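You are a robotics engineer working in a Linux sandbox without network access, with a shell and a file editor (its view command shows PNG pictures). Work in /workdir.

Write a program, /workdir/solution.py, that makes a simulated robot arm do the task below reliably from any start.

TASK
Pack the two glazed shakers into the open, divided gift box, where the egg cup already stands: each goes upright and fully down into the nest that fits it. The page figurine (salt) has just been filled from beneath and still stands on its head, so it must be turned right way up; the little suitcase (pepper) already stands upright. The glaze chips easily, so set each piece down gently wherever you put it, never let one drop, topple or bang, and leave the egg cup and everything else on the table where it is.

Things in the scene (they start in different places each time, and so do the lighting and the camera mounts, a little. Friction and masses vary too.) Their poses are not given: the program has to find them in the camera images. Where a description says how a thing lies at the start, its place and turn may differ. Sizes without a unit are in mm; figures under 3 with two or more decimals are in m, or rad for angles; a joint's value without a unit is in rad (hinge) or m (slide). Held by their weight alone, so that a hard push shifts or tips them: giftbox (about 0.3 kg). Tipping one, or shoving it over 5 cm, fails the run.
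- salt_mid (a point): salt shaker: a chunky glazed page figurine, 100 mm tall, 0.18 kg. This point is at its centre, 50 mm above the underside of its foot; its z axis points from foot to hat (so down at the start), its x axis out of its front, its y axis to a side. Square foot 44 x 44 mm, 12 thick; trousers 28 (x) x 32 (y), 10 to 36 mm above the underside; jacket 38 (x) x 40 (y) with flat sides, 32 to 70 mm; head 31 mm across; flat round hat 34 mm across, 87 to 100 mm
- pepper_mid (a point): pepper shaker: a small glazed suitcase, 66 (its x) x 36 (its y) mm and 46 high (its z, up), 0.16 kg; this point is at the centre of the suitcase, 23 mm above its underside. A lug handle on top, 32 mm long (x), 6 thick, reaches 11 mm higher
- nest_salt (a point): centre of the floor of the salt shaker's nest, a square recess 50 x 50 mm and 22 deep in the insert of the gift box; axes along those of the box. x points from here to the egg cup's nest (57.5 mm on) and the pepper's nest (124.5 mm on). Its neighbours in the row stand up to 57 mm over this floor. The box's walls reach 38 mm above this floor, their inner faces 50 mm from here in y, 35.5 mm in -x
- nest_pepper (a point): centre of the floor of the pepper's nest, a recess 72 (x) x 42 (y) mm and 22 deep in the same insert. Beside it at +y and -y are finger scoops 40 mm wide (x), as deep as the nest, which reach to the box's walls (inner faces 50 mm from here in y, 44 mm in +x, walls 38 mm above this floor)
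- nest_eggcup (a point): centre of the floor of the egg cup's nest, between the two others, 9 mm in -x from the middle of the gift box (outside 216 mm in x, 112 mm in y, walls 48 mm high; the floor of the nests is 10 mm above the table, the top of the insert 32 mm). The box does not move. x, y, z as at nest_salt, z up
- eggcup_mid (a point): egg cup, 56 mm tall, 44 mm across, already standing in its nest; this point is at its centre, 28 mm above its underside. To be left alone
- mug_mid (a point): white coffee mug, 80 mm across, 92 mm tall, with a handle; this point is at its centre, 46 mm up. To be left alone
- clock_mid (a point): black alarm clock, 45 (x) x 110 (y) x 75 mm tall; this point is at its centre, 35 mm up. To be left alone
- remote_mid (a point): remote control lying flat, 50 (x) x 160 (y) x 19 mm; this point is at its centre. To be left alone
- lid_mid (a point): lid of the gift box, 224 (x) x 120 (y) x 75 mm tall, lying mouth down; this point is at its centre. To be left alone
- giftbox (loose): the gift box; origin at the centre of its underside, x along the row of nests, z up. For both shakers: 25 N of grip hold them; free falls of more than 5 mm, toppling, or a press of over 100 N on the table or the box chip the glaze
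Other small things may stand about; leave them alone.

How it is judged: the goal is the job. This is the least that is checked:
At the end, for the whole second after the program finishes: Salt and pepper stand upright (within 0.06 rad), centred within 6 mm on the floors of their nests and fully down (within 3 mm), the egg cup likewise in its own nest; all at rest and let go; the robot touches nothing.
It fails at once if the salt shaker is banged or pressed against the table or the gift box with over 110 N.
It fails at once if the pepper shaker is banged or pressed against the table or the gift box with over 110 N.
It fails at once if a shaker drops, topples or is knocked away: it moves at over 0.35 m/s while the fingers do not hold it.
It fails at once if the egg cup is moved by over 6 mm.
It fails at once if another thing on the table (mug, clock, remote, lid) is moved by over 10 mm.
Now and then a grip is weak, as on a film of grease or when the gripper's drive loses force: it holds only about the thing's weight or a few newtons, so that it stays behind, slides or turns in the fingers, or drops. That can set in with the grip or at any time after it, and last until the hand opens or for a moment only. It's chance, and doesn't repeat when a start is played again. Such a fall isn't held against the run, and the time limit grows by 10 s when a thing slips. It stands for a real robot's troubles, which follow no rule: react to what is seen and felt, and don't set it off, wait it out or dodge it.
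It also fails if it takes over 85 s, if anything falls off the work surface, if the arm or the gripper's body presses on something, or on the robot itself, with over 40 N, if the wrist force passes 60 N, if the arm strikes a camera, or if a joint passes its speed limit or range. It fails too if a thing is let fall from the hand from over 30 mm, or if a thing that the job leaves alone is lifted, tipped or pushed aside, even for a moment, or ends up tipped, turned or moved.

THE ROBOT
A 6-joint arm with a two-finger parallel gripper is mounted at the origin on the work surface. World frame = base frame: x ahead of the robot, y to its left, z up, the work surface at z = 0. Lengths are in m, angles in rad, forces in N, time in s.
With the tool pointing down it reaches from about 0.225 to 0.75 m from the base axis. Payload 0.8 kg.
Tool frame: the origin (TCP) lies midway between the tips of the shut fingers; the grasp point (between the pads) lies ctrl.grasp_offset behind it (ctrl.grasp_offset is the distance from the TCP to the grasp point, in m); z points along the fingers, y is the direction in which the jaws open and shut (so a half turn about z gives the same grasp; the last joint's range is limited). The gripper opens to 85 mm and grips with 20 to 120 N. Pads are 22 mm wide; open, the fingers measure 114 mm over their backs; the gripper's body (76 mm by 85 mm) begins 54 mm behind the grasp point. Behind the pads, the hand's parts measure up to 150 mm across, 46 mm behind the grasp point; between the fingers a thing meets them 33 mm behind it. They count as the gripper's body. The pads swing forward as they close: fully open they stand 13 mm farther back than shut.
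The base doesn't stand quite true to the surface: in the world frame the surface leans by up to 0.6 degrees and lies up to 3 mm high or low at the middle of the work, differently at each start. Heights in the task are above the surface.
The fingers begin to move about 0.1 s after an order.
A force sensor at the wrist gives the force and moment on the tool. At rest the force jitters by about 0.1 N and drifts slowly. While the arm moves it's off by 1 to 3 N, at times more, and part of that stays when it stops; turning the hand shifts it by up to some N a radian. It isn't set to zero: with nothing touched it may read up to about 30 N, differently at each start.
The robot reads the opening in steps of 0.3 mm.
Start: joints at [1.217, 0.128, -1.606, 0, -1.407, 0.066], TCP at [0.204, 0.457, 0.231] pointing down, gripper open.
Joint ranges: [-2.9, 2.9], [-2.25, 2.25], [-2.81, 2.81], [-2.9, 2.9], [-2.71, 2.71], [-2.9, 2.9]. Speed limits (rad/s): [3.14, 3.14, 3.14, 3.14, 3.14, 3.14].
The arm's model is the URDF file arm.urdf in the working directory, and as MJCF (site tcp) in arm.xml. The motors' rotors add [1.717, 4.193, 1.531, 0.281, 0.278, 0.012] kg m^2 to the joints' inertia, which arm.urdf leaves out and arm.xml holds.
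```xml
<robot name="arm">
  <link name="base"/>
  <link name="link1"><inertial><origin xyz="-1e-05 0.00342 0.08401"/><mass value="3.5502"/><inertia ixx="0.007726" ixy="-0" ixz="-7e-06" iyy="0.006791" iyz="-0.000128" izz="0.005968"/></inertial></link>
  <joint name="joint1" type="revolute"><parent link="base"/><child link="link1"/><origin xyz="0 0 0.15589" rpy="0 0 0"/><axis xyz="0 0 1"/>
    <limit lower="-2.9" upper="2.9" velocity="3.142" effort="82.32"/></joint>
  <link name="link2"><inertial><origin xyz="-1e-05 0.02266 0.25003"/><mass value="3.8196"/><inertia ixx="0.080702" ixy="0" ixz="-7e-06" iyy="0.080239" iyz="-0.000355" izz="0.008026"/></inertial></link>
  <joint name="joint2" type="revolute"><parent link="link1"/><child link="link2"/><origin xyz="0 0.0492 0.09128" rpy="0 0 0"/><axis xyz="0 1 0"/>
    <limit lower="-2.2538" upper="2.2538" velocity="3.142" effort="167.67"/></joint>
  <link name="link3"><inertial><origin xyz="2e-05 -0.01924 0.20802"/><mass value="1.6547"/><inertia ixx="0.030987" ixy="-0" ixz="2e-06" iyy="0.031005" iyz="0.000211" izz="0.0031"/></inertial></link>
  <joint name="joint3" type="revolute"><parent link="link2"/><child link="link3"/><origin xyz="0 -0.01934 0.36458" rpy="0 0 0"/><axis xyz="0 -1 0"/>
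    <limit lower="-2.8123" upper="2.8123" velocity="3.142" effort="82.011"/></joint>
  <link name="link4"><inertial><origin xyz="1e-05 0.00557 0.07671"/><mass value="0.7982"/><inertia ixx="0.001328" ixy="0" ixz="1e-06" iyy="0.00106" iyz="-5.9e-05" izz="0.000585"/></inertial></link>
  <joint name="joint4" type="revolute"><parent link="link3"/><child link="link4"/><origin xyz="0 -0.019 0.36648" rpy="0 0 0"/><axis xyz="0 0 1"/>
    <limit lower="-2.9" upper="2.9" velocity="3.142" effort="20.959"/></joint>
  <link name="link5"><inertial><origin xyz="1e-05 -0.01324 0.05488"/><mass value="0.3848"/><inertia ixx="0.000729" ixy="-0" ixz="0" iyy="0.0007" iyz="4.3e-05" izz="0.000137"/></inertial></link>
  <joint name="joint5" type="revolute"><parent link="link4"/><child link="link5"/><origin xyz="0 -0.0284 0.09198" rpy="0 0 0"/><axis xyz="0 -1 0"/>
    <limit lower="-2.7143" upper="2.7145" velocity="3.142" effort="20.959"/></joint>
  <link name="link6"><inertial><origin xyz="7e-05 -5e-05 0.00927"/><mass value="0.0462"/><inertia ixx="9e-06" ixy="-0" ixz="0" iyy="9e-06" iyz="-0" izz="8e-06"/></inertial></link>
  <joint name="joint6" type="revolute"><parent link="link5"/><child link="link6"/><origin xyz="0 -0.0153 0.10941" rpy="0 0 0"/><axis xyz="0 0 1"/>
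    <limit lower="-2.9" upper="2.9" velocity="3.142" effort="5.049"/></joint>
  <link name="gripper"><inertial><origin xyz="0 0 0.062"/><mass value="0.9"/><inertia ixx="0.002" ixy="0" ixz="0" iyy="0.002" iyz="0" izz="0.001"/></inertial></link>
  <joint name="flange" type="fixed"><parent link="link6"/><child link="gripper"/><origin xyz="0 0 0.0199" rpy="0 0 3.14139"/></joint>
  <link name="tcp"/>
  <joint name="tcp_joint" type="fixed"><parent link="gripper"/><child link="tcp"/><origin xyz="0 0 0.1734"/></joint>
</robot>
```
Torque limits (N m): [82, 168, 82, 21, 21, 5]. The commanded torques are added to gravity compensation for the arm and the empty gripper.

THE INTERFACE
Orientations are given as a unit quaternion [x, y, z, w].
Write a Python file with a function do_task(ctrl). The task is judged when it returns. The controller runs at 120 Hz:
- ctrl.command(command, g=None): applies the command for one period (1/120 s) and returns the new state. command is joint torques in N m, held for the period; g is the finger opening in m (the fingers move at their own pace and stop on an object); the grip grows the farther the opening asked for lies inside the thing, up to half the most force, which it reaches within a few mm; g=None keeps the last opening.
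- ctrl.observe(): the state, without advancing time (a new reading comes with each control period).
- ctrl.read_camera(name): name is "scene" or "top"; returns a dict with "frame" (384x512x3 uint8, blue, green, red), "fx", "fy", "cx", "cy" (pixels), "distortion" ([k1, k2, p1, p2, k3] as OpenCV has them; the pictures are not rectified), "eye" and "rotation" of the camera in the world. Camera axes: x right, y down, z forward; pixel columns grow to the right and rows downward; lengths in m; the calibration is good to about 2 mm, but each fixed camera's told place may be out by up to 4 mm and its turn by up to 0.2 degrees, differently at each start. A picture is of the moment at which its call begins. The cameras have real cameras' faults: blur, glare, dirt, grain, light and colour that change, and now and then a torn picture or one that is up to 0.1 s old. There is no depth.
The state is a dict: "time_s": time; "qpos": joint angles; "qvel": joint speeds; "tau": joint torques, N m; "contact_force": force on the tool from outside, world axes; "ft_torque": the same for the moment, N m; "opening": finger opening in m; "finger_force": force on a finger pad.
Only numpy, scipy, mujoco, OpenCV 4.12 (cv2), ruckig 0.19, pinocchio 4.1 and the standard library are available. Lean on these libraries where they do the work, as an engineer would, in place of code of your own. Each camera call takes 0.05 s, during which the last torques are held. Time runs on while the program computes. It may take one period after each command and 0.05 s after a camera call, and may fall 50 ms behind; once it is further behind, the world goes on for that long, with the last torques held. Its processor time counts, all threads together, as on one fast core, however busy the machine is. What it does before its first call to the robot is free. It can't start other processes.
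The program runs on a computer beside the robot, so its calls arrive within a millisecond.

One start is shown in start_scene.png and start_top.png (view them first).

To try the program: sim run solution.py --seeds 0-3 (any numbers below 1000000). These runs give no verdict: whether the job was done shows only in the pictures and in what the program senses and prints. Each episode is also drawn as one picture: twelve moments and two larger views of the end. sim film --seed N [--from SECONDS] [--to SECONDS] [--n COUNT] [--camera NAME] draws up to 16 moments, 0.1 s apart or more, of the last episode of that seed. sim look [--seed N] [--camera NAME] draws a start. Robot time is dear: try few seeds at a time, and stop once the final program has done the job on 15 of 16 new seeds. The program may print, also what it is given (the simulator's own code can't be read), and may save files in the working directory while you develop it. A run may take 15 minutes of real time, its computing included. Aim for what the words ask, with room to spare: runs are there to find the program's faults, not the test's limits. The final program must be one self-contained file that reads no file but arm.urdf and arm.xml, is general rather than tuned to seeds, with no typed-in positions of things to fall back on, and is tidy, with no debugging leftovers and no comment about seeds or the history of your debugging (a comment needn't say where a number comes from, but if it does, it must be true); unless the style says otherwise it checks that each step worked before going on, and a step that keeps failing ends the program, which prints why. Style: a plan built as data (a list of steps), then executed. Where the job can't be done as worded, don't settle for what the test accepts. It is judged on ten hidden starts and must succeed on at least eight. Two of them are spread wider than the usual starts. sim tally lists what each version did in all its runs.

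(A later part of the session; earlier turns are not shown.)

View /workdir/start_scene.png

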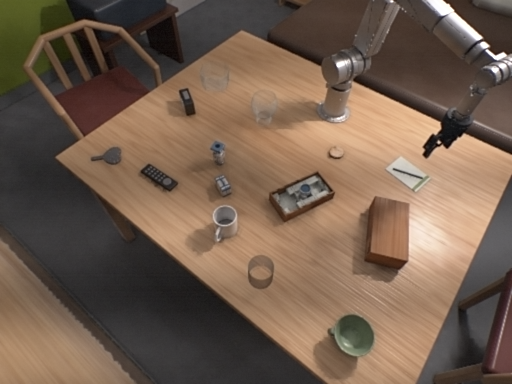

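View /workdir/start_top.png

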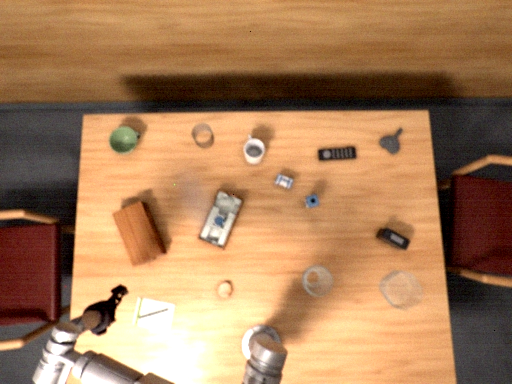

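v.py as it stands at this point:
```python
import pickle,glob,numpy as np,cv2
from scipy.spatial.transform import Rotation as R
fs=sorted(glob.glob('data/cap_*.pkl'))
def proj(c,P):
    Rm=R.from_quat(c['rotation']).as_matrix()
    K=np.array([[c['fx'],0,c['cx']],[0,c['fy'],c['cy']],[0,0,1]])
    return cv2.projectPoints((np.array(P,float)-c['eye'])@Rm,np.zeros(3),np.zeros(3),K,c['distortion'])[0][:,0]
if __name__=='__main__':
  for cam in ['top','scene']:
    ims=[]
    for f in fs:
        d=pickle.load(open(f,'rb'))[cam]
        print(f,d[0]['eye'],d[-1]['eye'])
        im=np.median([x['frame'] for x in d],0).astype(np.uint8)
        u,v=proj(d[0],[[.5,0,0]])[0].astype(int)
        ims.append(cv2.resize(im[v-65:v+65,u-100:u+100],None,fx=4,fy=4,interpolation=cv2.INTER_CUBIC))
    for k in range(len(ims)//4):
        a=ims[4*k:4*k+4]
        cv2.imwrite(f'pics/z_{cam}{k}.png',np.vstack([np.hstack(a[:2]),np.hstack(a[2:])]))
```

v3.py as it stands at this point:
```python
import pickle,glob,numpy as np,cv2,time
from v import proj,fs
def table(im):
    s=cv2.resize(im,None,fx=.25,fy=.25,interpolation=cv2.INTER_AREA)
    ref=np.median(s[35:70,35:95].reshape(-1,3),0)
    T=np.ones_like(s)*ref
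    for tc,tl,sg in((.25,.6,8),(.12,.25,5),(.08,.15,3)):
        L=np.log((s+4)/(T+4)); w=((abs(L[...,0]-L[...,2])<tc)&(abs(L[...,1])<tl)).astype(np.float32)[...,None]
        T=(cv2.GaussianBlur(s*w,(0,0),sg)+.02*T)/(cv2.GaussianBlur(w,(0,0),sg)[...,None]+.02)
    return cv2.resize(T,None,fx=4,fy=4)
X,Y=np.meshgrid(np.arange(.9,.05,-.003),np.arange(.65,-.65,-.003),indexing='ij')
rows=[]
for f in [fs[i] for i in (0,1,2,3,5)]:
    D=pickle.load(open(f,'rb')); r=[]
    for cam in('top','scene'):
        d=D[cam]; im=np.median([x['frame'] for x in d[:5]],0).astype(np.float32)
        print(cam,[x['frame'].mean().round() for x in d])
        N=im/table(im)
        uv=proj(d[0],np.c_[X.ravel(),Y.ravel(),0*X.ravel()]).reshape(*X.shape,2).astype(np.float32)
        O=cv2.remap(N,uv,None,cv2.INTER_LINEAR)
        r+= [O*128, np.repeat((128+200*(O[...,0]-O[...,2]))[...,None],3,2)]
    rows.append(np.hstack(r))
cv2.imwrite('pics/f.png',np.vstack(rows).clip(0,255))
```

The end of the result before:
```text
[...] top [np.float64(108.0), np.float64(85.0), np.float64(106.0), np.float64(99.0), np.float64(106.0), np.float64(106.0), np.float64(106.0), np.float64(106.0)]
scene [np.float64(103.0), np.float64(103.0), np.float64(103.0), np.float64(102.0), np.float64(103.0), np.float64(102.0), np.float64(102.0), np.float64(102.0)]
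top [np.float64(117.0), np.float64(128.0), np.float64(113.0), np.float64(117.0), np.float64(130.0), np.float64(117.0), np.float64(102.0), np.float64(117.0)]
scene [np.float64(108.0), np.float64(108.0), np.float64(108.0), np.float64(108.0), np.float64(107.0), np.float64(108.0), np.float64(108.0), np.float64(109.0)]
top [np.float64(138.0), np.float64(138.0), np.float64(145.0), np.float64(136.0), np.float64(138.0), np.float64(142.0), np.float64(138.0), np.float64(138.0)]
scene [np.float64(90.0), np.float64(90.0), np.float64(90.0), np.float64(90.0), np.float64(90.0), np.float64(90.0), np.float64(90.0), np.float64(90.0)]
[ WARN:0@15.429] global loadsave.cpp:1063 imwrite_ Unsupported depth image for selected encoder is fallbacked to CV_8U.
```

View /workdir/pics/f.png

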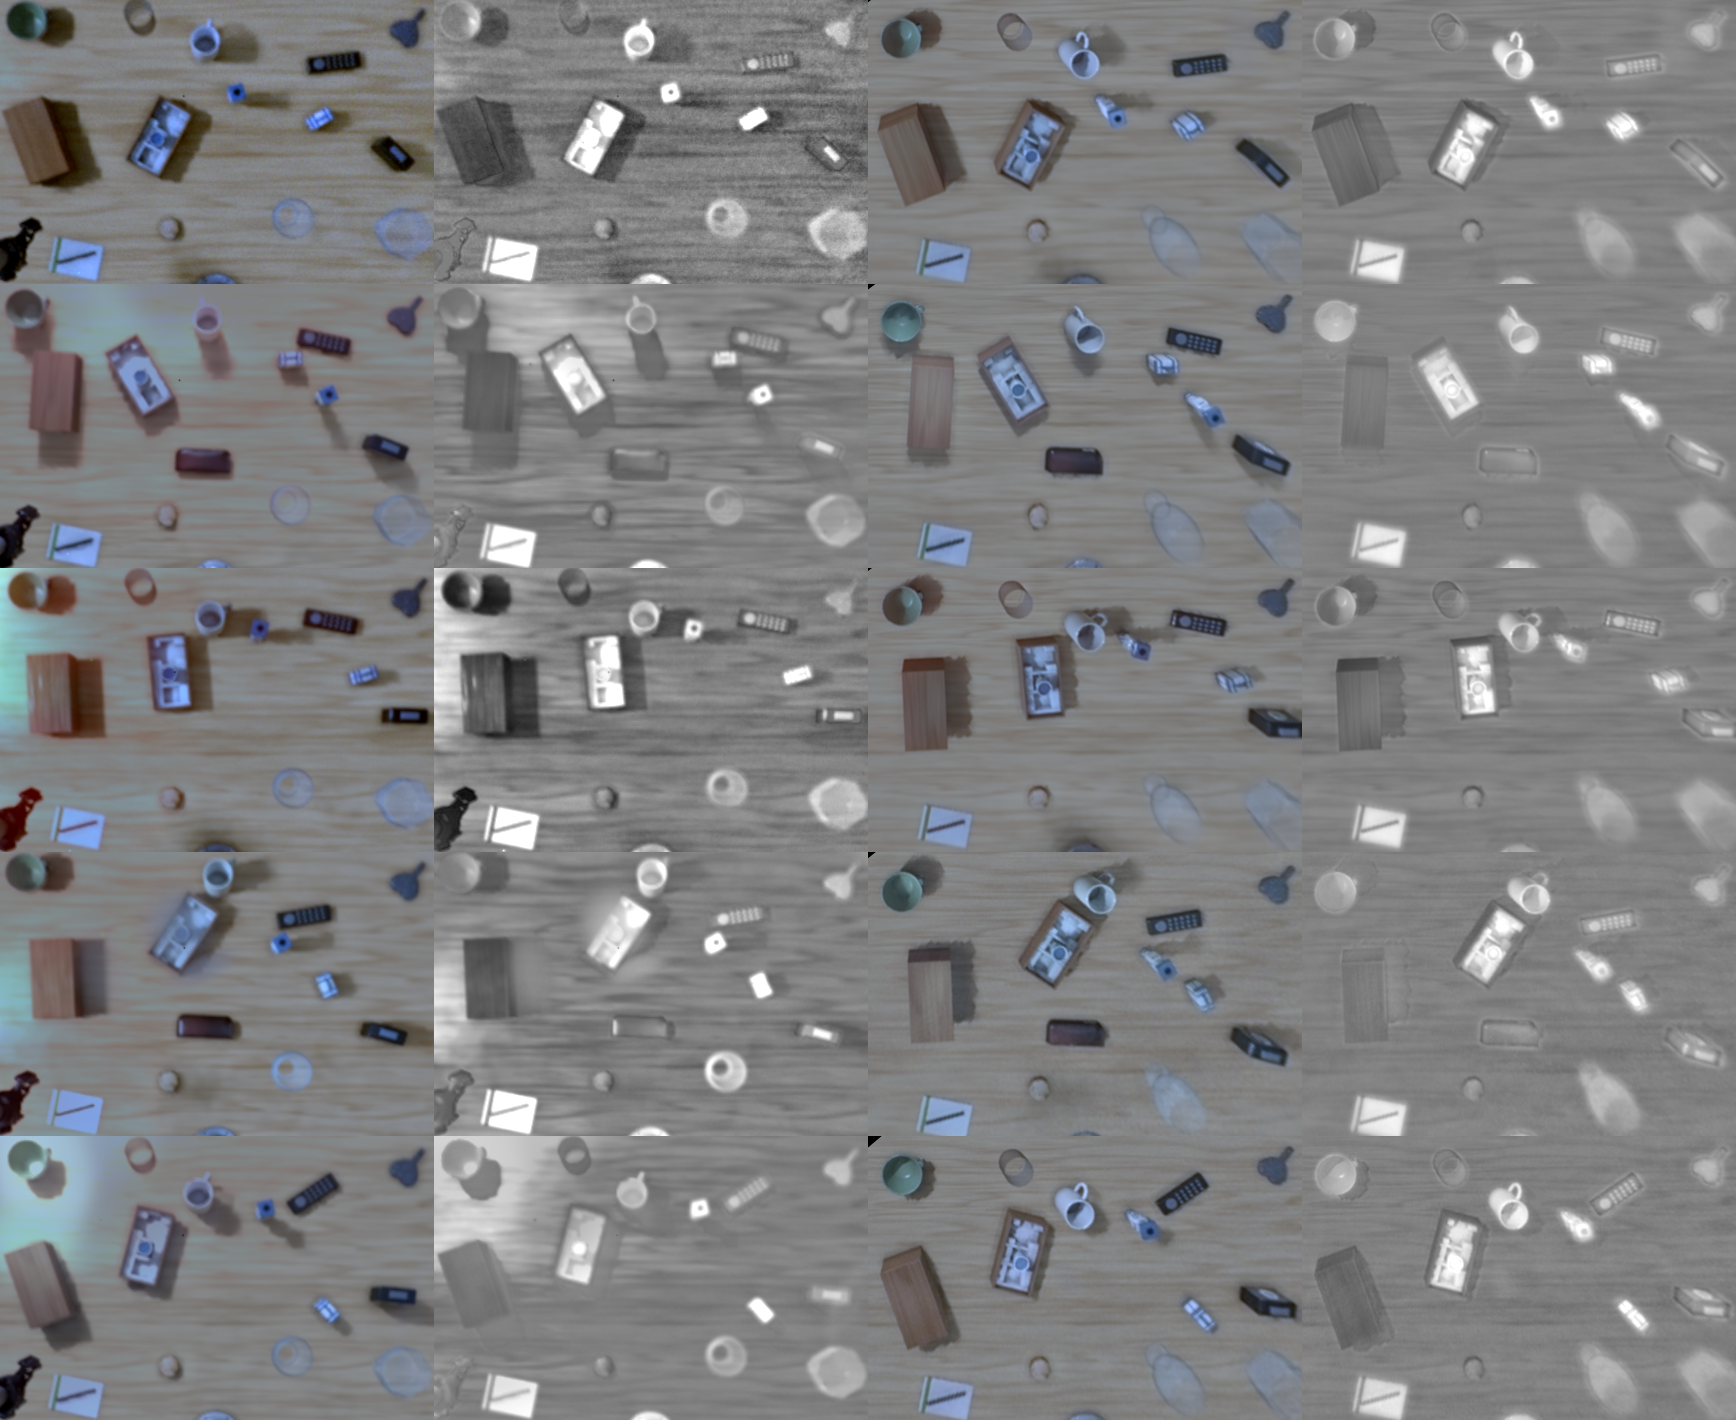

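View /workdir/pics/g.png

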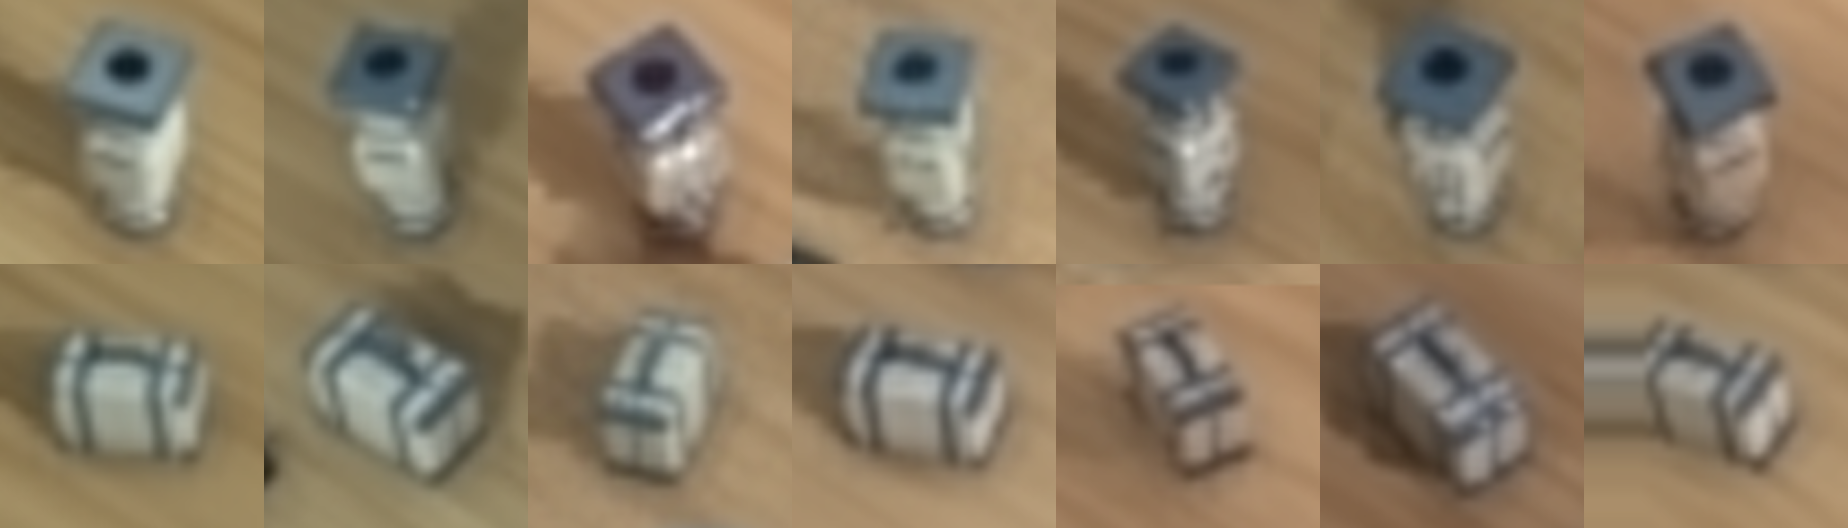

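```bash
cd /workdir; cat > p1_vision.py <<'E'
"""Pack the salt and pepper shakers into the gift box.

The things are found by fitting drawn models to both cameras' pictures, after the cameras
have been calibrated on the robot's own fingertips. A shaker that does not stand upright is
turned by quarter turns: gripped with the hand leaning 45 degrees, swung over, and set down.
Each move is planned as a list of steps, executed, and checked before the next is planned.
"""
from dataclasses import dataclass, field, replace
from itertools import product

import cv2
import mujoco
import numpy as np
import ruckig
from scipy.interpolate import CubicSpline
from scipy.optimize import approx_fprime, least_squares
from scipy.spatial import cKDTree
from scipy.spatial.transform import Rotation

cv2.setNumThreads(1)

MM = 1e-3
X, Y, Z = np.eye(3)


class StepFailed(Exception):
    """A step's check did not hold."""


# ---------------------------------------------------------------- geometry

def pose(position=(0, 0, 0), rotation=np.eye(3)):
    matrix = np.eye(4)
    matrix[:3, :3], matrix[:3, 3] = rotation, position
    return matrix


def turn(axis, angle):
    return cv2.Rodrigues(axis * float(angle))[0]


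def apply(matrix, points):
    return points @ matrix[:3, :3].T + matrix[:3, 3]


def shifted(matrix, offset):
    return pose(matrix[:3, 3] + offset, matrix[:3, :3])


def at_height(matrix, z):
    return shifted(matrix, (z - matrix[2, 3]) * Z)


def grid(*axes):
    return np.stack(np.meshgrid(*axes, indexing="ij"), -1).reshape(-1, len(axes))


def disc(radius):
    return cv2.getStructuringElement(cv2.MORPH_ELLIPSE, (2 * radius + 1,) * 2)


# ---------------------------------------------------------------- models of the things

# Usual look of each material as (blueness, brightness); the table is (0, 0).
WHITE, BLUE, DARK, WOOD = (0.8, 0.1), (1.0, -0.3), (0.45, -0.7), (-0.15, -0.3)


def prism(outline, z0, z1, colour):
    """Faces (corners, normal, colour) of an anticlockwise outline drawn out along z, in mm."""
    low, high = (np.c_[outline, np.full(len(outline), z)] * MM for z in (z0, z1))
    faces = [(high, Z, colour), (low, -Z, colour)]
    for i in range(len(outline) if z1 > z0 else 0):
        normal = np.cross(low[i] - low[i - 1], Z)
        corners = np.array([low[i - 1], low[i], high[i], high[i - 1]])
        faces.append((corners, normal / np.linalg.norm(normal), colour))
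    return faces


def block(x0, x1, y0, y1, z0, z1, colour):
    return prism([(x0, y0), (x1, y0), (x1, y1), (x0, y1)], z0, z1, colour)


def column(x_size, y_size, z0, z1, colour):
    return block(-x_size / 2, x_size / 2, -y_size / 2, y_size / 2, z0, z1, colour)


def cylinder(diameter, z0, z1, colour, x=0):
    angles = (np.arange(12) + 0.5) * np.pi / 6
    return prism(np.c_[np.cos(angles), np.sin(angles)] * diameter / 2 + (x, 0), z0, z1, colour)


def placed(faces, matrix):
    return [(apply(matrix, c), matrix[:3, :3] @ n, colour) for c, n, colour in faces]


class Shape:
    """Coloured faces. Those of one colour that face the same way share a shade in a picture."""

    def __init__(self, faces):
        self.faces = faces
        self.corners = np.vstack([f[0] for f in faces])
        self.ends = np.cumsum([0] + [len(f[0]) for f in faces])
        self.centres = np.array([f[0].mean(0) for f in faces])
        self.normals = np.array([f[1] for f in faces])
        keys = [(colour, np.argmax(np.r_[n, -n])) for _, n, colour in faces]
        shades = sorted(set(keys))
        self.shade = np.array([shades.index(k) for k in keys])
        self.colours = np.array([colour for colour, _ in shades])


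def salt_shape():
    return Shape(column(44, 44, -50, -38, BLUE) + cylinder(19, -50.2, -50.2, DARK)
                 + column(28, 32, -38, -18, BLUE) + column(38, 40, -18, 20, WHITE)
                 + cylinder(29, 20, 37, WHITE) + cylinder(34, 37, 50, BLUE))


def pepper_shape():
    faces = column(32, 6, 23, 34, DARK)
    edges = (-33, -21, -15, 15, 21, 33)
    for x0, x1, colour in zip(edges, edges[1:], (WHITE, DARK, WHITE, DARK, WHITE)):
        slab = block(x0, x1, -18, 18, -23, 23, colour)
        faces += [f for f in slab if abs(f[1][0]) < 0.5 or abs(f[0][0, 0]) > 32 * MM]
    for x in (-33, 28):
        faces += block(x, x + 5, -18, 18, 23.2, 23.2, DARK)
    return Shape(faces)


def box_shape():
    floor, hollow = (0.6, -0.1), (0.6, -0.2)
    faces = block(-102, 102, -50, 50, 10, 10, floor)
    insert = [(-102, -91.5, -50, 50), (-41.5, -34, -50, 50), (16, 22, -50, 50),
              (94, 102, -50, 50)]
    for x0, x1, y in ((-91.5, -41.5, 25), (-34, 16, 25), (22, 38, 21), (78, 94, 21)):
        insert += [(x0, x1, y, 50), (x0, x1, -50, -y)]
    for outline in insert:
        faces += block(*outline, 10, 32, hollow)[2:] + block(*outline, 32, 32, WHITE)
    inside, rim = (-0.15, -0.4), (-0.15, -0.2)
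    faces += prism([(-102, -50), (-102, 50), (102, 50), (102, -50)], 32.2, 48, inside)[2:]
    faces += column(216, 112, 0, 48, WOOD)[2:]
    for outline in ((-108, 108, 50, 56), (-108, 108, -56, -50),
                    (-108, -102, -50, 50), (102, 108, -50, 50)):
        faces += block(*outline, 48, 48, rim)
    china = (0.8, 0.15)
    faces += cylinder(32, 10, 44, china, -9) + cylinder(45, 44, 66, china, -9)
    return Shape(faces + cylinder(35, 66.2, 66.2, BLUE, -9))


def fingers_shape():
    """The shut fingers in the tool frame."""
    pad, link = (0.3, -0.6), (0.2, -0.8)
    across = pose(rotation=np.array([Y, Z, X]).T)
    faces = column(22, 15, -37.5, 0, pad)
    faces += placed(prism([(-12, -37.5), (-24, -45), (-24, -52), (24, -52), (24, -45), (12, -37.5)],
                          -13.5, 13.5, link), across)
    faces += placed(prism([(-24, -47), (-60, -90), (60, -90), (24, -47)], -13.5, 13.5, link), across)
    return Shape(faces)


@dataclass(frozen=True)
class Rest:
    """One way a thing can rest on the table; directions are in the thing's own frame."""
    up: tuple
    height: float
    period: float = 2 * np.pi       # turn about the vertical after which it looks the same
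    then: str = None                # the rest that the next quarter turn leads to

    def pose(self, position, yaw):
        level = Rotation.align_vectors([Z], [self.up])[0].as_matrix()
        return pose(position, turn(Z, yaw) @ level)


@dataclass(frozen=True, eq=False)
class Thing:
    name: str
    shape: Shape
    rests: dict
    symmetry: int = 1               # equivalent turns about its own z axis
    size: tuple = None              # of the part that is gripped
    mass: float = 0.0
    nest: tuple = None              # its centre when packed, in the box's frame


BOX = Thing("gift box", box_shape(), {"upright": Rest((0, 0, 1), 0.0)})
SALT = Thing("salt", salt_shape(),
             {"head": Rest((0, 0, -1), 0.050, np.pi / 2, "side"),
              "side": Rest((1, 0, -0.043), 0.0203, 2 * np.pi, "upright"),
              "upright": Rest((0, 0, 1), 0.050, np.pi / 2)},
             4, (0.039, 0.039, 0.038), 0.18, (-0.0665, 0, 0.060))
PEPPER = Thing("pepper", pepper_shape(),
               {"side": Rest((0, 1, 0), 0.018, 2 * np.pi, "upright"),
                "end": Rest((1, 0, 0), 0.033, 2 * np.pi, "upright"),
                "upright": Rest((0, 0, 1), 0.023, np.pi)},
               2, (0.066, 0.036, 0.046), 0.16, (0.058, 0, 0.033))
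FINGERS = fingers_shape()
NEST_DEPTH = 0.022


# ---------------------------------------------------------------- cameras

class Camera:
    """A camera's told calibration and the correction found for its place and turn."""
    PRIOR = np.array([0.0025] * 3 + [0.0025] * 3)

    def __init__(self, shot):
        self.matrix = np.array([[shot["fx"], 0, shot["cx"]], [0, shot["fy"], shot["cy"]], [0, 0, 1]])
        self.distortion = np.asarray(shot["distortion"], float)
        self.told = np.array(shot["eye"]), Rotation.from_quat(shot["rotation"]).as_matrix()
        self.correct(np.zeros(6))

    def correct(self, error):
        self.eye = self.told[0] + error[:3] * self.PRIOR[:3]
        self.rotation = cv2.Rodrigues(error[3:] * self.PRIOR[3:])[0] @ self.told[1]

    def project(self, points):
        local = (np.asarray(points) - self.eye) @ self.rotation
        x, y = local[..., 0] / local[..., 2], local[..., 1] / local[..., 2]
        k1, k2, p1, p2, k3 = self.distortion
        r2 = x * x + y * y
        radial = 1 + r2 * (k1 + r2 * (k2 + r2 * k3))
        u = x * radial + 2 * p1 * x * y + p2 * (r2 + 2 * x * x)
        v = y * radial + 2 * p2 * x * y + p1 * (r2 + 2 * y * y)
        return np.stack([u, v], -1) * np.diag(self.matrix)[:2] + self.matrix[:2, 2]

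    def sample(self, image, points, border=0):
        """The image's values at a 2-D array of world points."""
        return cv2.remap(image, self.project(points).astype(np.float32), None, cv2.INTER_LINEAR,
                         borderValue=border)

    def calibrate(self, marks):
        """Fit the correction to marks (world point, pixel, 2 x 2 weight); return the worst miss."""
        def misses(error):
            self.correct(error)
            return np.concatenate([w @ (self.project(p) - uv) for p, uv, w in marks] + [error])
        fit = least_squares(misses, np.zeros(6), loss="soft_l1", f_scale=2)
        return np.abs(misses(fit.x)).max()


CELL = 0.005
AREA_X, AREA_Y = np.arange(0.1, 0.85, CELL), np.arange(-0.62, 0.62, CELL)
AREA = grid(AREA_X, AREA_Y, [0.0]).reshape(len(AREA_X), len(AREA_Y), 3)


class View:
    """One camera's picture, as blueness and brightness relative to the table's local colour."""

    def __init__(self, camera, frames):
        self.camera = camera
        frames = [f.astype(np.float32) for f in frames]
        level = np.median([f[::8, ::8].mean() for f in frames])
        a, b, c = (f * np.float32(level / f[::8, ::8].mean()) for f in frames)
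        image = np.maximum(np.minimum(a, b), np.minimum(np.maximum(a, b), c))
        blue, green, red = cv2.split(image / self.table_colour(image))
        blueness = blue - red
        self.tint = cv2.merge([blueness, red - green])
        white = np.percentile(camera.sample(blueness, AREA[40::2, 20:-50:2]), 98.5)
        self.features = cv2.merge([blueness * np.float32(WHITE[0] / white),
                                   0.65 * green + 0.35 * red - 1])

    def table_colour(self, image):
        small = cv2.resize(image, None, fx=0.25, fy=0.25, interpolation=cv2.INTER_AREA)
        typical = np.median(self.camera.sample(image, AREA[::4, ::4]), (0, 1))
        table = np.ones_like(small) * typical
        for hue, shade, sigma in ((0.25, 0.6, 8), (0.12, 0.25, 5), (0.08, 0.15, 3)):
            ratio = np.log((small + 4) / (table + 4))
            bare = (abs(ratio[..., 0] - ratio[..., 2]) < hue) & (abs(ratio[..., 1]) < shade)
            bare = bare.astype(np.float32)
            table = ((cv2.GaussianBlur(small * bare[..., None], (0, 0), sigma) + 0.02 * table)
                     / (cv2.GaussianBlur(bare, (0, 0), sigma)[..., None] + 0.02))
        return cv2.resize(table, None, fx=4, fy=4) + 1

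    def window(self, points, margin):
        """Corner and size of the patch of the picture around some world points."""
        pixels = self.camera.project(points)
        corner = np.floor(pixels.min(0)).astype(int) - margin
        return corner, np.ceil(pixels.max(0)).astype(int) + margin + 1 - corner

    def patch(self, corner, size):
        return cv2.warpAffine(self.features, np.c_[np.eye(2), -corner], tuple(size.tolist()),
                              flags=cv2.INTER_NEAREST)

    def draw(self, shape, matrix, corner, size, fine):
        """Each pixel's share of the background and of each shade of the shape."""
        (width, height), count = size, len(shape.colours) + 1
        pixels = (self.camera.project(apply(matrix, shape.corners)) - corner + 0.5) * fine - 0.5
        pixels = np.round(pixels * 16).astype(np.int32)
        centres = apply(matrix, shape.centres)
        sight = self.camera.eye - centres
        facing = np.flatnonzero(np.einsum("ij,ij->i", sight, shape.normals @ matrix[:3, :3].T) > 0)
        # Seen from above, a higher face hides a lower one.
        order = centres[facing, 2] - 1e-3 * np.linalg.norm(sight[facing], axis=1)
        labels = np.zeros((height * fine, width * fine), np.uint8)
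        for i in facing[np.argsort(order)]:
            cv2.fillConvexPoly(labels, pixels[shape.ends[i]:shape.ends[i + 1]],
                               int(shape.shade[i]) + 1, shift=4)
        cells = np.arange(height * width).reshape(height, 1, width, 1) * count
        cells = cells + labels.reshape(height, fine, width, fine)
        shares = np.bincount(cells.ravel(), minlength=height * width * count)
        return shares.reshape(height, width, count).astype(np.float32) / fine ** 2


# ---------------------------------------------------------------- finding things

BLUR = (1.1, 0.75)                  # pixels, of blueness and of brightness
WEIGHT = (0.7, 1.0)


def align(view, shape, matrix, anchor, turning=True, around=None):
    """Slide (and turn) a shape over a picture, with its shades free, until they agree.

    Returns the pixel of the world point anchor, the turn, and their standard errors.
    around=(world point, pixels) limits the comparison to a disc.
    """
    outline = apply(matrix, shape.corners) if around is None else around[0][None]
    corner, size = view.window(outline, 5 if around is None else around[1])
    patch = view.patch(corner, size)
    fine = 6 if size.max() < 45 else 3
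    swing = 0.4 * size.max()

    def shares(x):
        about = pose(anchor, turn(Z, x[2] / swing if turning else 0)) @ pose(-anchor)
        return view.draw(shape, about @ matrix, corner - x[:2], size, fine)

    def misfit(x):
        drawn, parts = shares(x), []
        for k in range(2):
            soft = cv2.GaussianBlur(drawn, (0, 0), BLUR[k])[near]
            wanted = patch[near, k] - soft[:, 0] * background[near, k]
            soft, usual = soft[:, 1:], shape.colours[:, k]
            shade = np.linalg.solve(soft.T @ soft + 0.3 * np.eye(len(usual)),
                                    soft.T @ wanted + 0.3 * usual)
            parts.append(WEIGHT[k] * (wanted - soft @ shade))
        return np.concatenate(parts + [0.02 * x])

    def slopes(x):
        return (approx_fprime(x, misfit, 0.3) + approx_fprime(x, misfit, -0.3)) / 2

    x = np.zeros(3 if turning else 2)
    for _ in range(2):
        inside = (shares(x)[..., 0] < 0.7).astype(np.uint8)
        near = cv2.dilate(inside, disc(3)) > 0
        if around is not None:
            near &= disc(around[1])[np.ix_(*(np.minimum(np.arange(n), 2 * around[1])
                                             for n in near.shape))] > 0
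        # What lies just outside the outline (shadows, neighbours) is carried on behind it.
        outside = 1 - cv2.dilate(inside, disc(2)).astype(np.float32)
        background = (cv2.GaussianBlur(patch * outside[..., None], (0, 0), 1.5)
                      / (cv2.GaussianBlur(outside, (0, 0), 1.5)[..., None] + 1e-3))
        fit = least_squares(misfit, x, slopes, loss="soft_l1", f_scale=0.1, max_nfev=4,
                            method="dogbox")
        x = fit.x
    errors = np.sqrt(np.diag(np.linalg.inv(fit.jac.T @ fit.jac)) * np.mean(fit.fun ** 2))
    angle = (x[2] / swing, errors[2] / swing) if turning else (0.0, np.inf)
    return view.camera.project(anchor) + x[:2], angle[0], errors[:2], angle[1]


def likeness(views, shape, matrix, offsets):
    """Correlation of the shape, in its usual colours, with both pictures at each offset."""
    total = np.zeros(len(offsets))
    for view in views:
        corner, size = view.window(apply(matrix, shape.corners), 4)
        drawn = view.draw(shape, matrix, corner, size, 2)
        template = cv2.GaussianBlur(drawn[..., 1:] @ shape.colours.astype(np.float32), (0, 0), 0.8)
        mask = cv2.dilate((drawn[..., 0] < 0.7).astype(np.uint8), disc(3))
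        moves = view.camera.project(matrix[:3, 3] + offsets) - view.camera.project(matrix[:3, 3])
        reach = int(np.abs(moves).max()) + 1
        patch = view.patch(corner - reach, size + 2 * reach)
        scores = cv2.matchTemplate(patch, template, cv2.TM_CCORR_NORMED, mask=mask)
        total += cv2.remap(np.nan_to_num(scores), (moves + reach).astype(np.float32)[None], None,
                           cv2.INTER_LINEAR)[0]
    return total / len(views)


@dataclass
class Sighting:
    thing: Thing
    rest: str
    pose: np.ndarray
    score: float = 0.0

    @property
    def position(self):
        return self.pose[:3, 3]

    @property
    def surface(self):
        return self.position[2] - self.thing.rests[self.rest].height


def refine(views, guess, surface, doubt):
    """Fit the pose closely in each view and triangulate; the table lies at surface +- doubt."""
    shape, matrix = guess.thing.shape, guess.pose
    height = guess.thing.rests[guess.rest].height
    anchor = guess.position + (0.75 * apply(matrix, shape.corners)[:, 2].max() - matrix[2, 3]) * Z
    fits = [align(view, shape, matrix, anchor) for view in views]

    def misses(offset):
        seen = [(view.camera.project(anchor + offset) - pixel) / np.hypot(0.15, 2 * error)
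                for view, (pixel, _, error, _) in zip(views, fits)]
        return np.r_[np.concatenate(seen), (matrix[2, 3] + offset[2] - height - surface) / doubt]

    offset = least_squares(misses, np.zeros(3), x_scale=MM).x
    yaw = np.average([f[1] for f in fits], weights=[f[3] ** -2 for f in fits])
    matrix = pose(guess.position + offset, turn(Z, yaw) @ matrix[:3, :3])
    return replace(guess, pose=matrix, score=likeness(views, shape, matrix, np.zeros((1, 3)))[0])


def white_spots(views, height, sigma, count):
    """The places where both cameras see most of something white or blue at this height."""
    maps = [view.camera.sample(view.features[..., 0].clip(0, 0.8), AREA + height * Z)
            for view in views]
    both = np.minimum(*maps)
    spots = cv2.GaussianBlur(both, (0, 0), sigma / CELL)
    peaks = np.argwhere((spots == cv2.dilate(spots, disc(7))) & (spots > 0.2))
    peaks = sorted(map(tuple, peaks), key=lambda p: -spots[p])
    return [AREA[p] for p in peaks[:count]]


def search(views, thing, spots, rests, surface, reach):
    """The best match of the thing near any of the spots, over the given rests and all turns."""
    steps = np.linspace(-reach, reach, 17)
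    offsets, found = grid(steps, steps, [0.0]), []
    for spot, name in product(spots, rests):
        rest, tries = thing.rests[name], []
        level = rest.pose(np.r_[spot[:2], surface + rest.height], 0)
        for yaw in np.arange(0, rest.period - 0.01, np.pi / 12):
            matrix = pose(level[:3, 3], turn(Z, yaw) @ level[:3, :3])
            scores = likeness(views, thing.shape, matrix, offsets)
            tries.append(Sighting(thing, name, shifted(matrix, offsets[scores.argmax()]), scores.max()))
        found += sorted(tries, key=lambda s: -s.score)[:2]
    return sorted(found, key=lambda s: -s.score)
E
cat > tv.py <<'E'
import pickle,glob,sys,time
from p1_vision import *
np.set_printoptions(precision=3,suppress=True,linewidth=160)
def load(D):
    return [View(Camera(D[c][0]),[x['frame'] for x in D[c][:3]]) for c in('top','scene')]
def overlay(view,shape,m,half,z):
    c=np.round(view.camera.project(apply(m,shape.corners).mean(0))).astype(int)-half; size=np.array([2*half]*2)
    p=view.patch(c,size); d=view.draw(shape,m,c,size,4); t=cv2.GaussianBlur(d[...,1:]@shape.colours.astype(np.float32),(0,0),.7)
    f=lambda p:cv2.resize((np.dstack([p[...,1]+1+p[...,0]*.5,p[...,1]+1,p[...,1]+1-p[...,0]*.15])*150).clip(0,255).astype(np.uint8),(z,z),interpolation=cv2.INTER_CUBIC)
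    return np.hstack([f(p),f(t)])
if __name__=='__main__':
  rows=[];res=[]
  for f in sorted(glob.glob('data/cap_*')):
    t=time.process_time(); V=load(pickle.load(open(f,'rb'))); t1=time.process_time()
    r=[];out=[]
    B=search(V,BOX,white_spots(V,.035,.035,2),['upright'],0,.032); t2=time.process_time()
    bs=[refine(V,b,0,.004) for b in B[:2]]; b=max(bs,key=lambda s:s.score); t3=time.process_time()
    print('box',[round(x.score,2) for x in B],[round(x.score,2) for x in bs],b.position,np.diff([t,t1,t2,t3]))
    out.append(b)
    sp=[s for s in white_spots(V,.04,.012,16) if (abs(apply(np.linalg.inv(b.pose),s))[:2]>(.115,.063)).any()]
    for th,rs in((SALT,['head']),(PEPPER,['upright'])):
        t=time.process_time();S=search(V,th,sp,rs,0,.024);t1=time.process_time(); s=refine(V,S[0],0,.004)
        print('  ',th.name,len(sp),[round(x.score,2) for x in S[::2][:4]],round(s.score,2),s.position,np.diff([t,t1,time.process_time()]))
        out.append(s)
    for s in out:
        for v in V: r.append(overlay(v,s.thing.shape,s.pose,38 if s.thing is BOX else 16,150))
    rows.append(np.hstack(r)); res.append([(s.pose) for s in out])
  cv2.imwrite('pics/f.png',np.vstack(rows)); pickle.dump(res,open('data/res.pkl','wb'))
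E
OMP_NUM_THREADS=1 python tv.py
```

View /workdir/pics/f.png

```text
box [np.float64(0.78), np.float64(0.76), np.float64(0.71), np.float64(0.69)] [np.float64(0.79), np.float64(0.76)] [ 0.485  0.17  -0.002] [4.256 2.129 1.186]
   salt 10 [np.float64(0.85), np.float64(0.76), np.float64(0.75), np.float64(0.73)] 0.86 [ 0.604 -0.05   0.05 ] [1.429 0.219]
   pepper 10 [np.float64(0.84), np.float64(0.79), np.float64(0.73), np.float64(0.72)] 0.84 [ 0.539 -0.297  0.022] [2.862 0.231]
box [np.float64(0.88), np.float64(0.86), np.float64(0.68), np.float64(0.68)] [np.float64(0.89), np.float64(0.87)] [ 0.62   0.223 -0.006] [0.813 2.189 1.076]
   salt 10 [np.float64(0.9), np.float64(0.75), np.float64(0.75), np.float64(0.7)] 0.9 [ 0.557 -0.309  0.048] [1.509 0.211]
   pepper 10 [np.float64(0.78), np.float64(0.74), np.float64(0.73), np.float64(0.73)] 0.77 [ 0.67  -0.216  0.018] [2.558 0.189]
box [np.float64(0.79), np.float64(0.76), np.float64(0.65), np.float64(0.65)] [np.float64(0.82), np.float64(0.79)] [ 0.582  0.136 -0.009] [0.103 1.79  0.875]
   salt 9 [np.float64(0.77), np.float64(0.76), np.float64(0.76), np.float64(0.72)] 0.77 [ 0.213 -0.476  0.054] [1.019 0.156]
   pepper 9 [np.float64(0.87), np.float64(0.79), np.float64(0.73), np.float64(0.72)] 0.87 [ 0.576 -0.432  0.016] [2.069 0.156]
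box [np.float64(0.83), np.float64(0.82), np.float64(0.72), np.float64(0.72)] [np.float64(0.86), np.float64(0.84)] [0.646 0.095 0.011] [0.068 1.797 0.796]
   salt 10 [np.float64(0.87), np.float64(0.76), np.float64(0.75), np.float64(0.73)] 0.92 [ 0.607 -0.176  0.062] [1.111 0.142]
   pepper 10 [np.float64(0.79), np.float64(0.72), np.float64(0.71), np.float64(0.7)] 0.81 [ 0.496 -0.316  0.034] [2.238 0.125]
box [np.float64(0.82), np.float64(0.78), np.float64(0.69), np.float64(0.69)] [np.float64(0.83), np.float64(0.79)] [ 0.498  0.168 -0.   ] [0.072 1.546 0.592]
   salt 10 [np.float64(0.86), np.float64(0.75), np.float64(0.75), np.float64(0.75)] 0.86 [ 0.422 -0.263  0.053] [1.058 0.122]
   pepper 10 [np.float64(0.83), np.float64(0.72), np.float64(0.72), np.float64(0.72)] 0.84 [ 0.534 -0.205  0.024] [2.037 0.122]
box [np.float64(0.87), np.float64(0.84), np.float64(0.7), np.float64(0.68)] [np.float64(0.88), np.float64(0.84)] [ 0.563  0.204 -0.004] [0.083 1.553 0.569]
   salt 11 [np.float64(0.93), np.float64(0.77), np.float64(0.77), np.float64(0.76)] 0.93 [ 0.663 -0.136  0.046] [1.16  0.106]
   pepper 11 [np.float64(0.87), np.float64(0.75), np.float64(0.75), np.float64(0.74)] 0.86 [ 0.379 -0.323  0.021] [2.276 0.122]
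box [np.float64(0.77), np.float64(0.74), np.float64(0.63), np.float64(0.63)] [np.float64(0.81), np.float64(0.78)] [ 0.484  0.247 -0.003] [0.064 1.651 0.732]
   salt 10 [np.float64(0.9), np.float64(0.78), np.float64(0.78), np.float64(0.76)] 0.91 [ 0.546 -0.032  0.049] [1.146 0.13 ]
   pepper 10 [np.float64(0.82), np.float64(0.78), np.float64(0.76), np.float64(0.72)] 0.82 [ 0.426 -0.347  0.02 ] [2.074 0.089]
box [np.float64(0.82), np.float64(0.8), np.float64(0.7), np.float64(0.68)] [np.float64(0.84), np.float64(0.81)] [ 0.606  0.11  -0.002] [0.077 1.57  0.731]
   salt 9 [np.float64(0.9), np.float64(0.74), np.float64(0.74), np.float64(0.72)] 0.91 [ 0.403 -0.366  0.051] [1.06  0.155]
   pepper 9 [np.float64(0.79), np.float64(0.73), np.float64(0.71), np.float64(0.7)] 0.81 [ 0.605 -0.081  0.024] [1.942 0.097]
box [np.float64(0.78), np.float64(0.75), np.float64(0.67), np.float64(0.67)] [np.float64(0.8), np.float64(0.77)] [ 0.645  0.121 -0.009] [0.075 1.57  0.736]
   salt 11 [np.float64(0.84), np.float64(0.79), np.float64(0.78), np.float64(0.75)] 0.84 [ 0.495 -0.077  0.047] [1.2   0.093]
   pepper 11 [np.float64(0.83), np.float64(0.78), np.float64(0.76), np.float64(0.73)] 0.83 [ 0.448 -0.254  0.02 ] [2.248 0.092]
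box [np.float64(0.78), np.float64(0.77), np.float64(0.68), np.float64(0.66)] [np.float64(0.8), np.float64(0.78)] [ 0.612  0.14  -0.   ] [0.057 1.534 0.625]
   salt 10 [np.float64(0.82), np.float64(0.76), np.float64(0.75), np.float64(0.74)] 0.82 [ 0.664 -0.099  0.055] [1.172 0.148]
   pepper 10 [np.float64(0.79), np.float64(0.73), np.float64(0.71), np.float64(0.71)] 0.79 [ 0.458 -0.292  0.026] [2.189 0.107]
box [np.float64(0.79), np.float64(0.77), np.float64(0.69), np.float64(0.68)] [np.float64(0.83), np.float64(0.83)] [ 0.484  0.091 -0.006] [0.054 1.548 0.768]
   salt 11 [np.float64(0.89), np.float64(0.77), np.float64(0.76), np.float64(0.75)] 0.89 [ 0.547 -0.217  0.048] [1.195 0.121]
   pepper 11 [np.float64(0.84), np.float64(0.76), np.float64(0.75), np.float64(0.74)] 0.85 [ 0.643 -0.17   0.017] [2.354 0.132]
```

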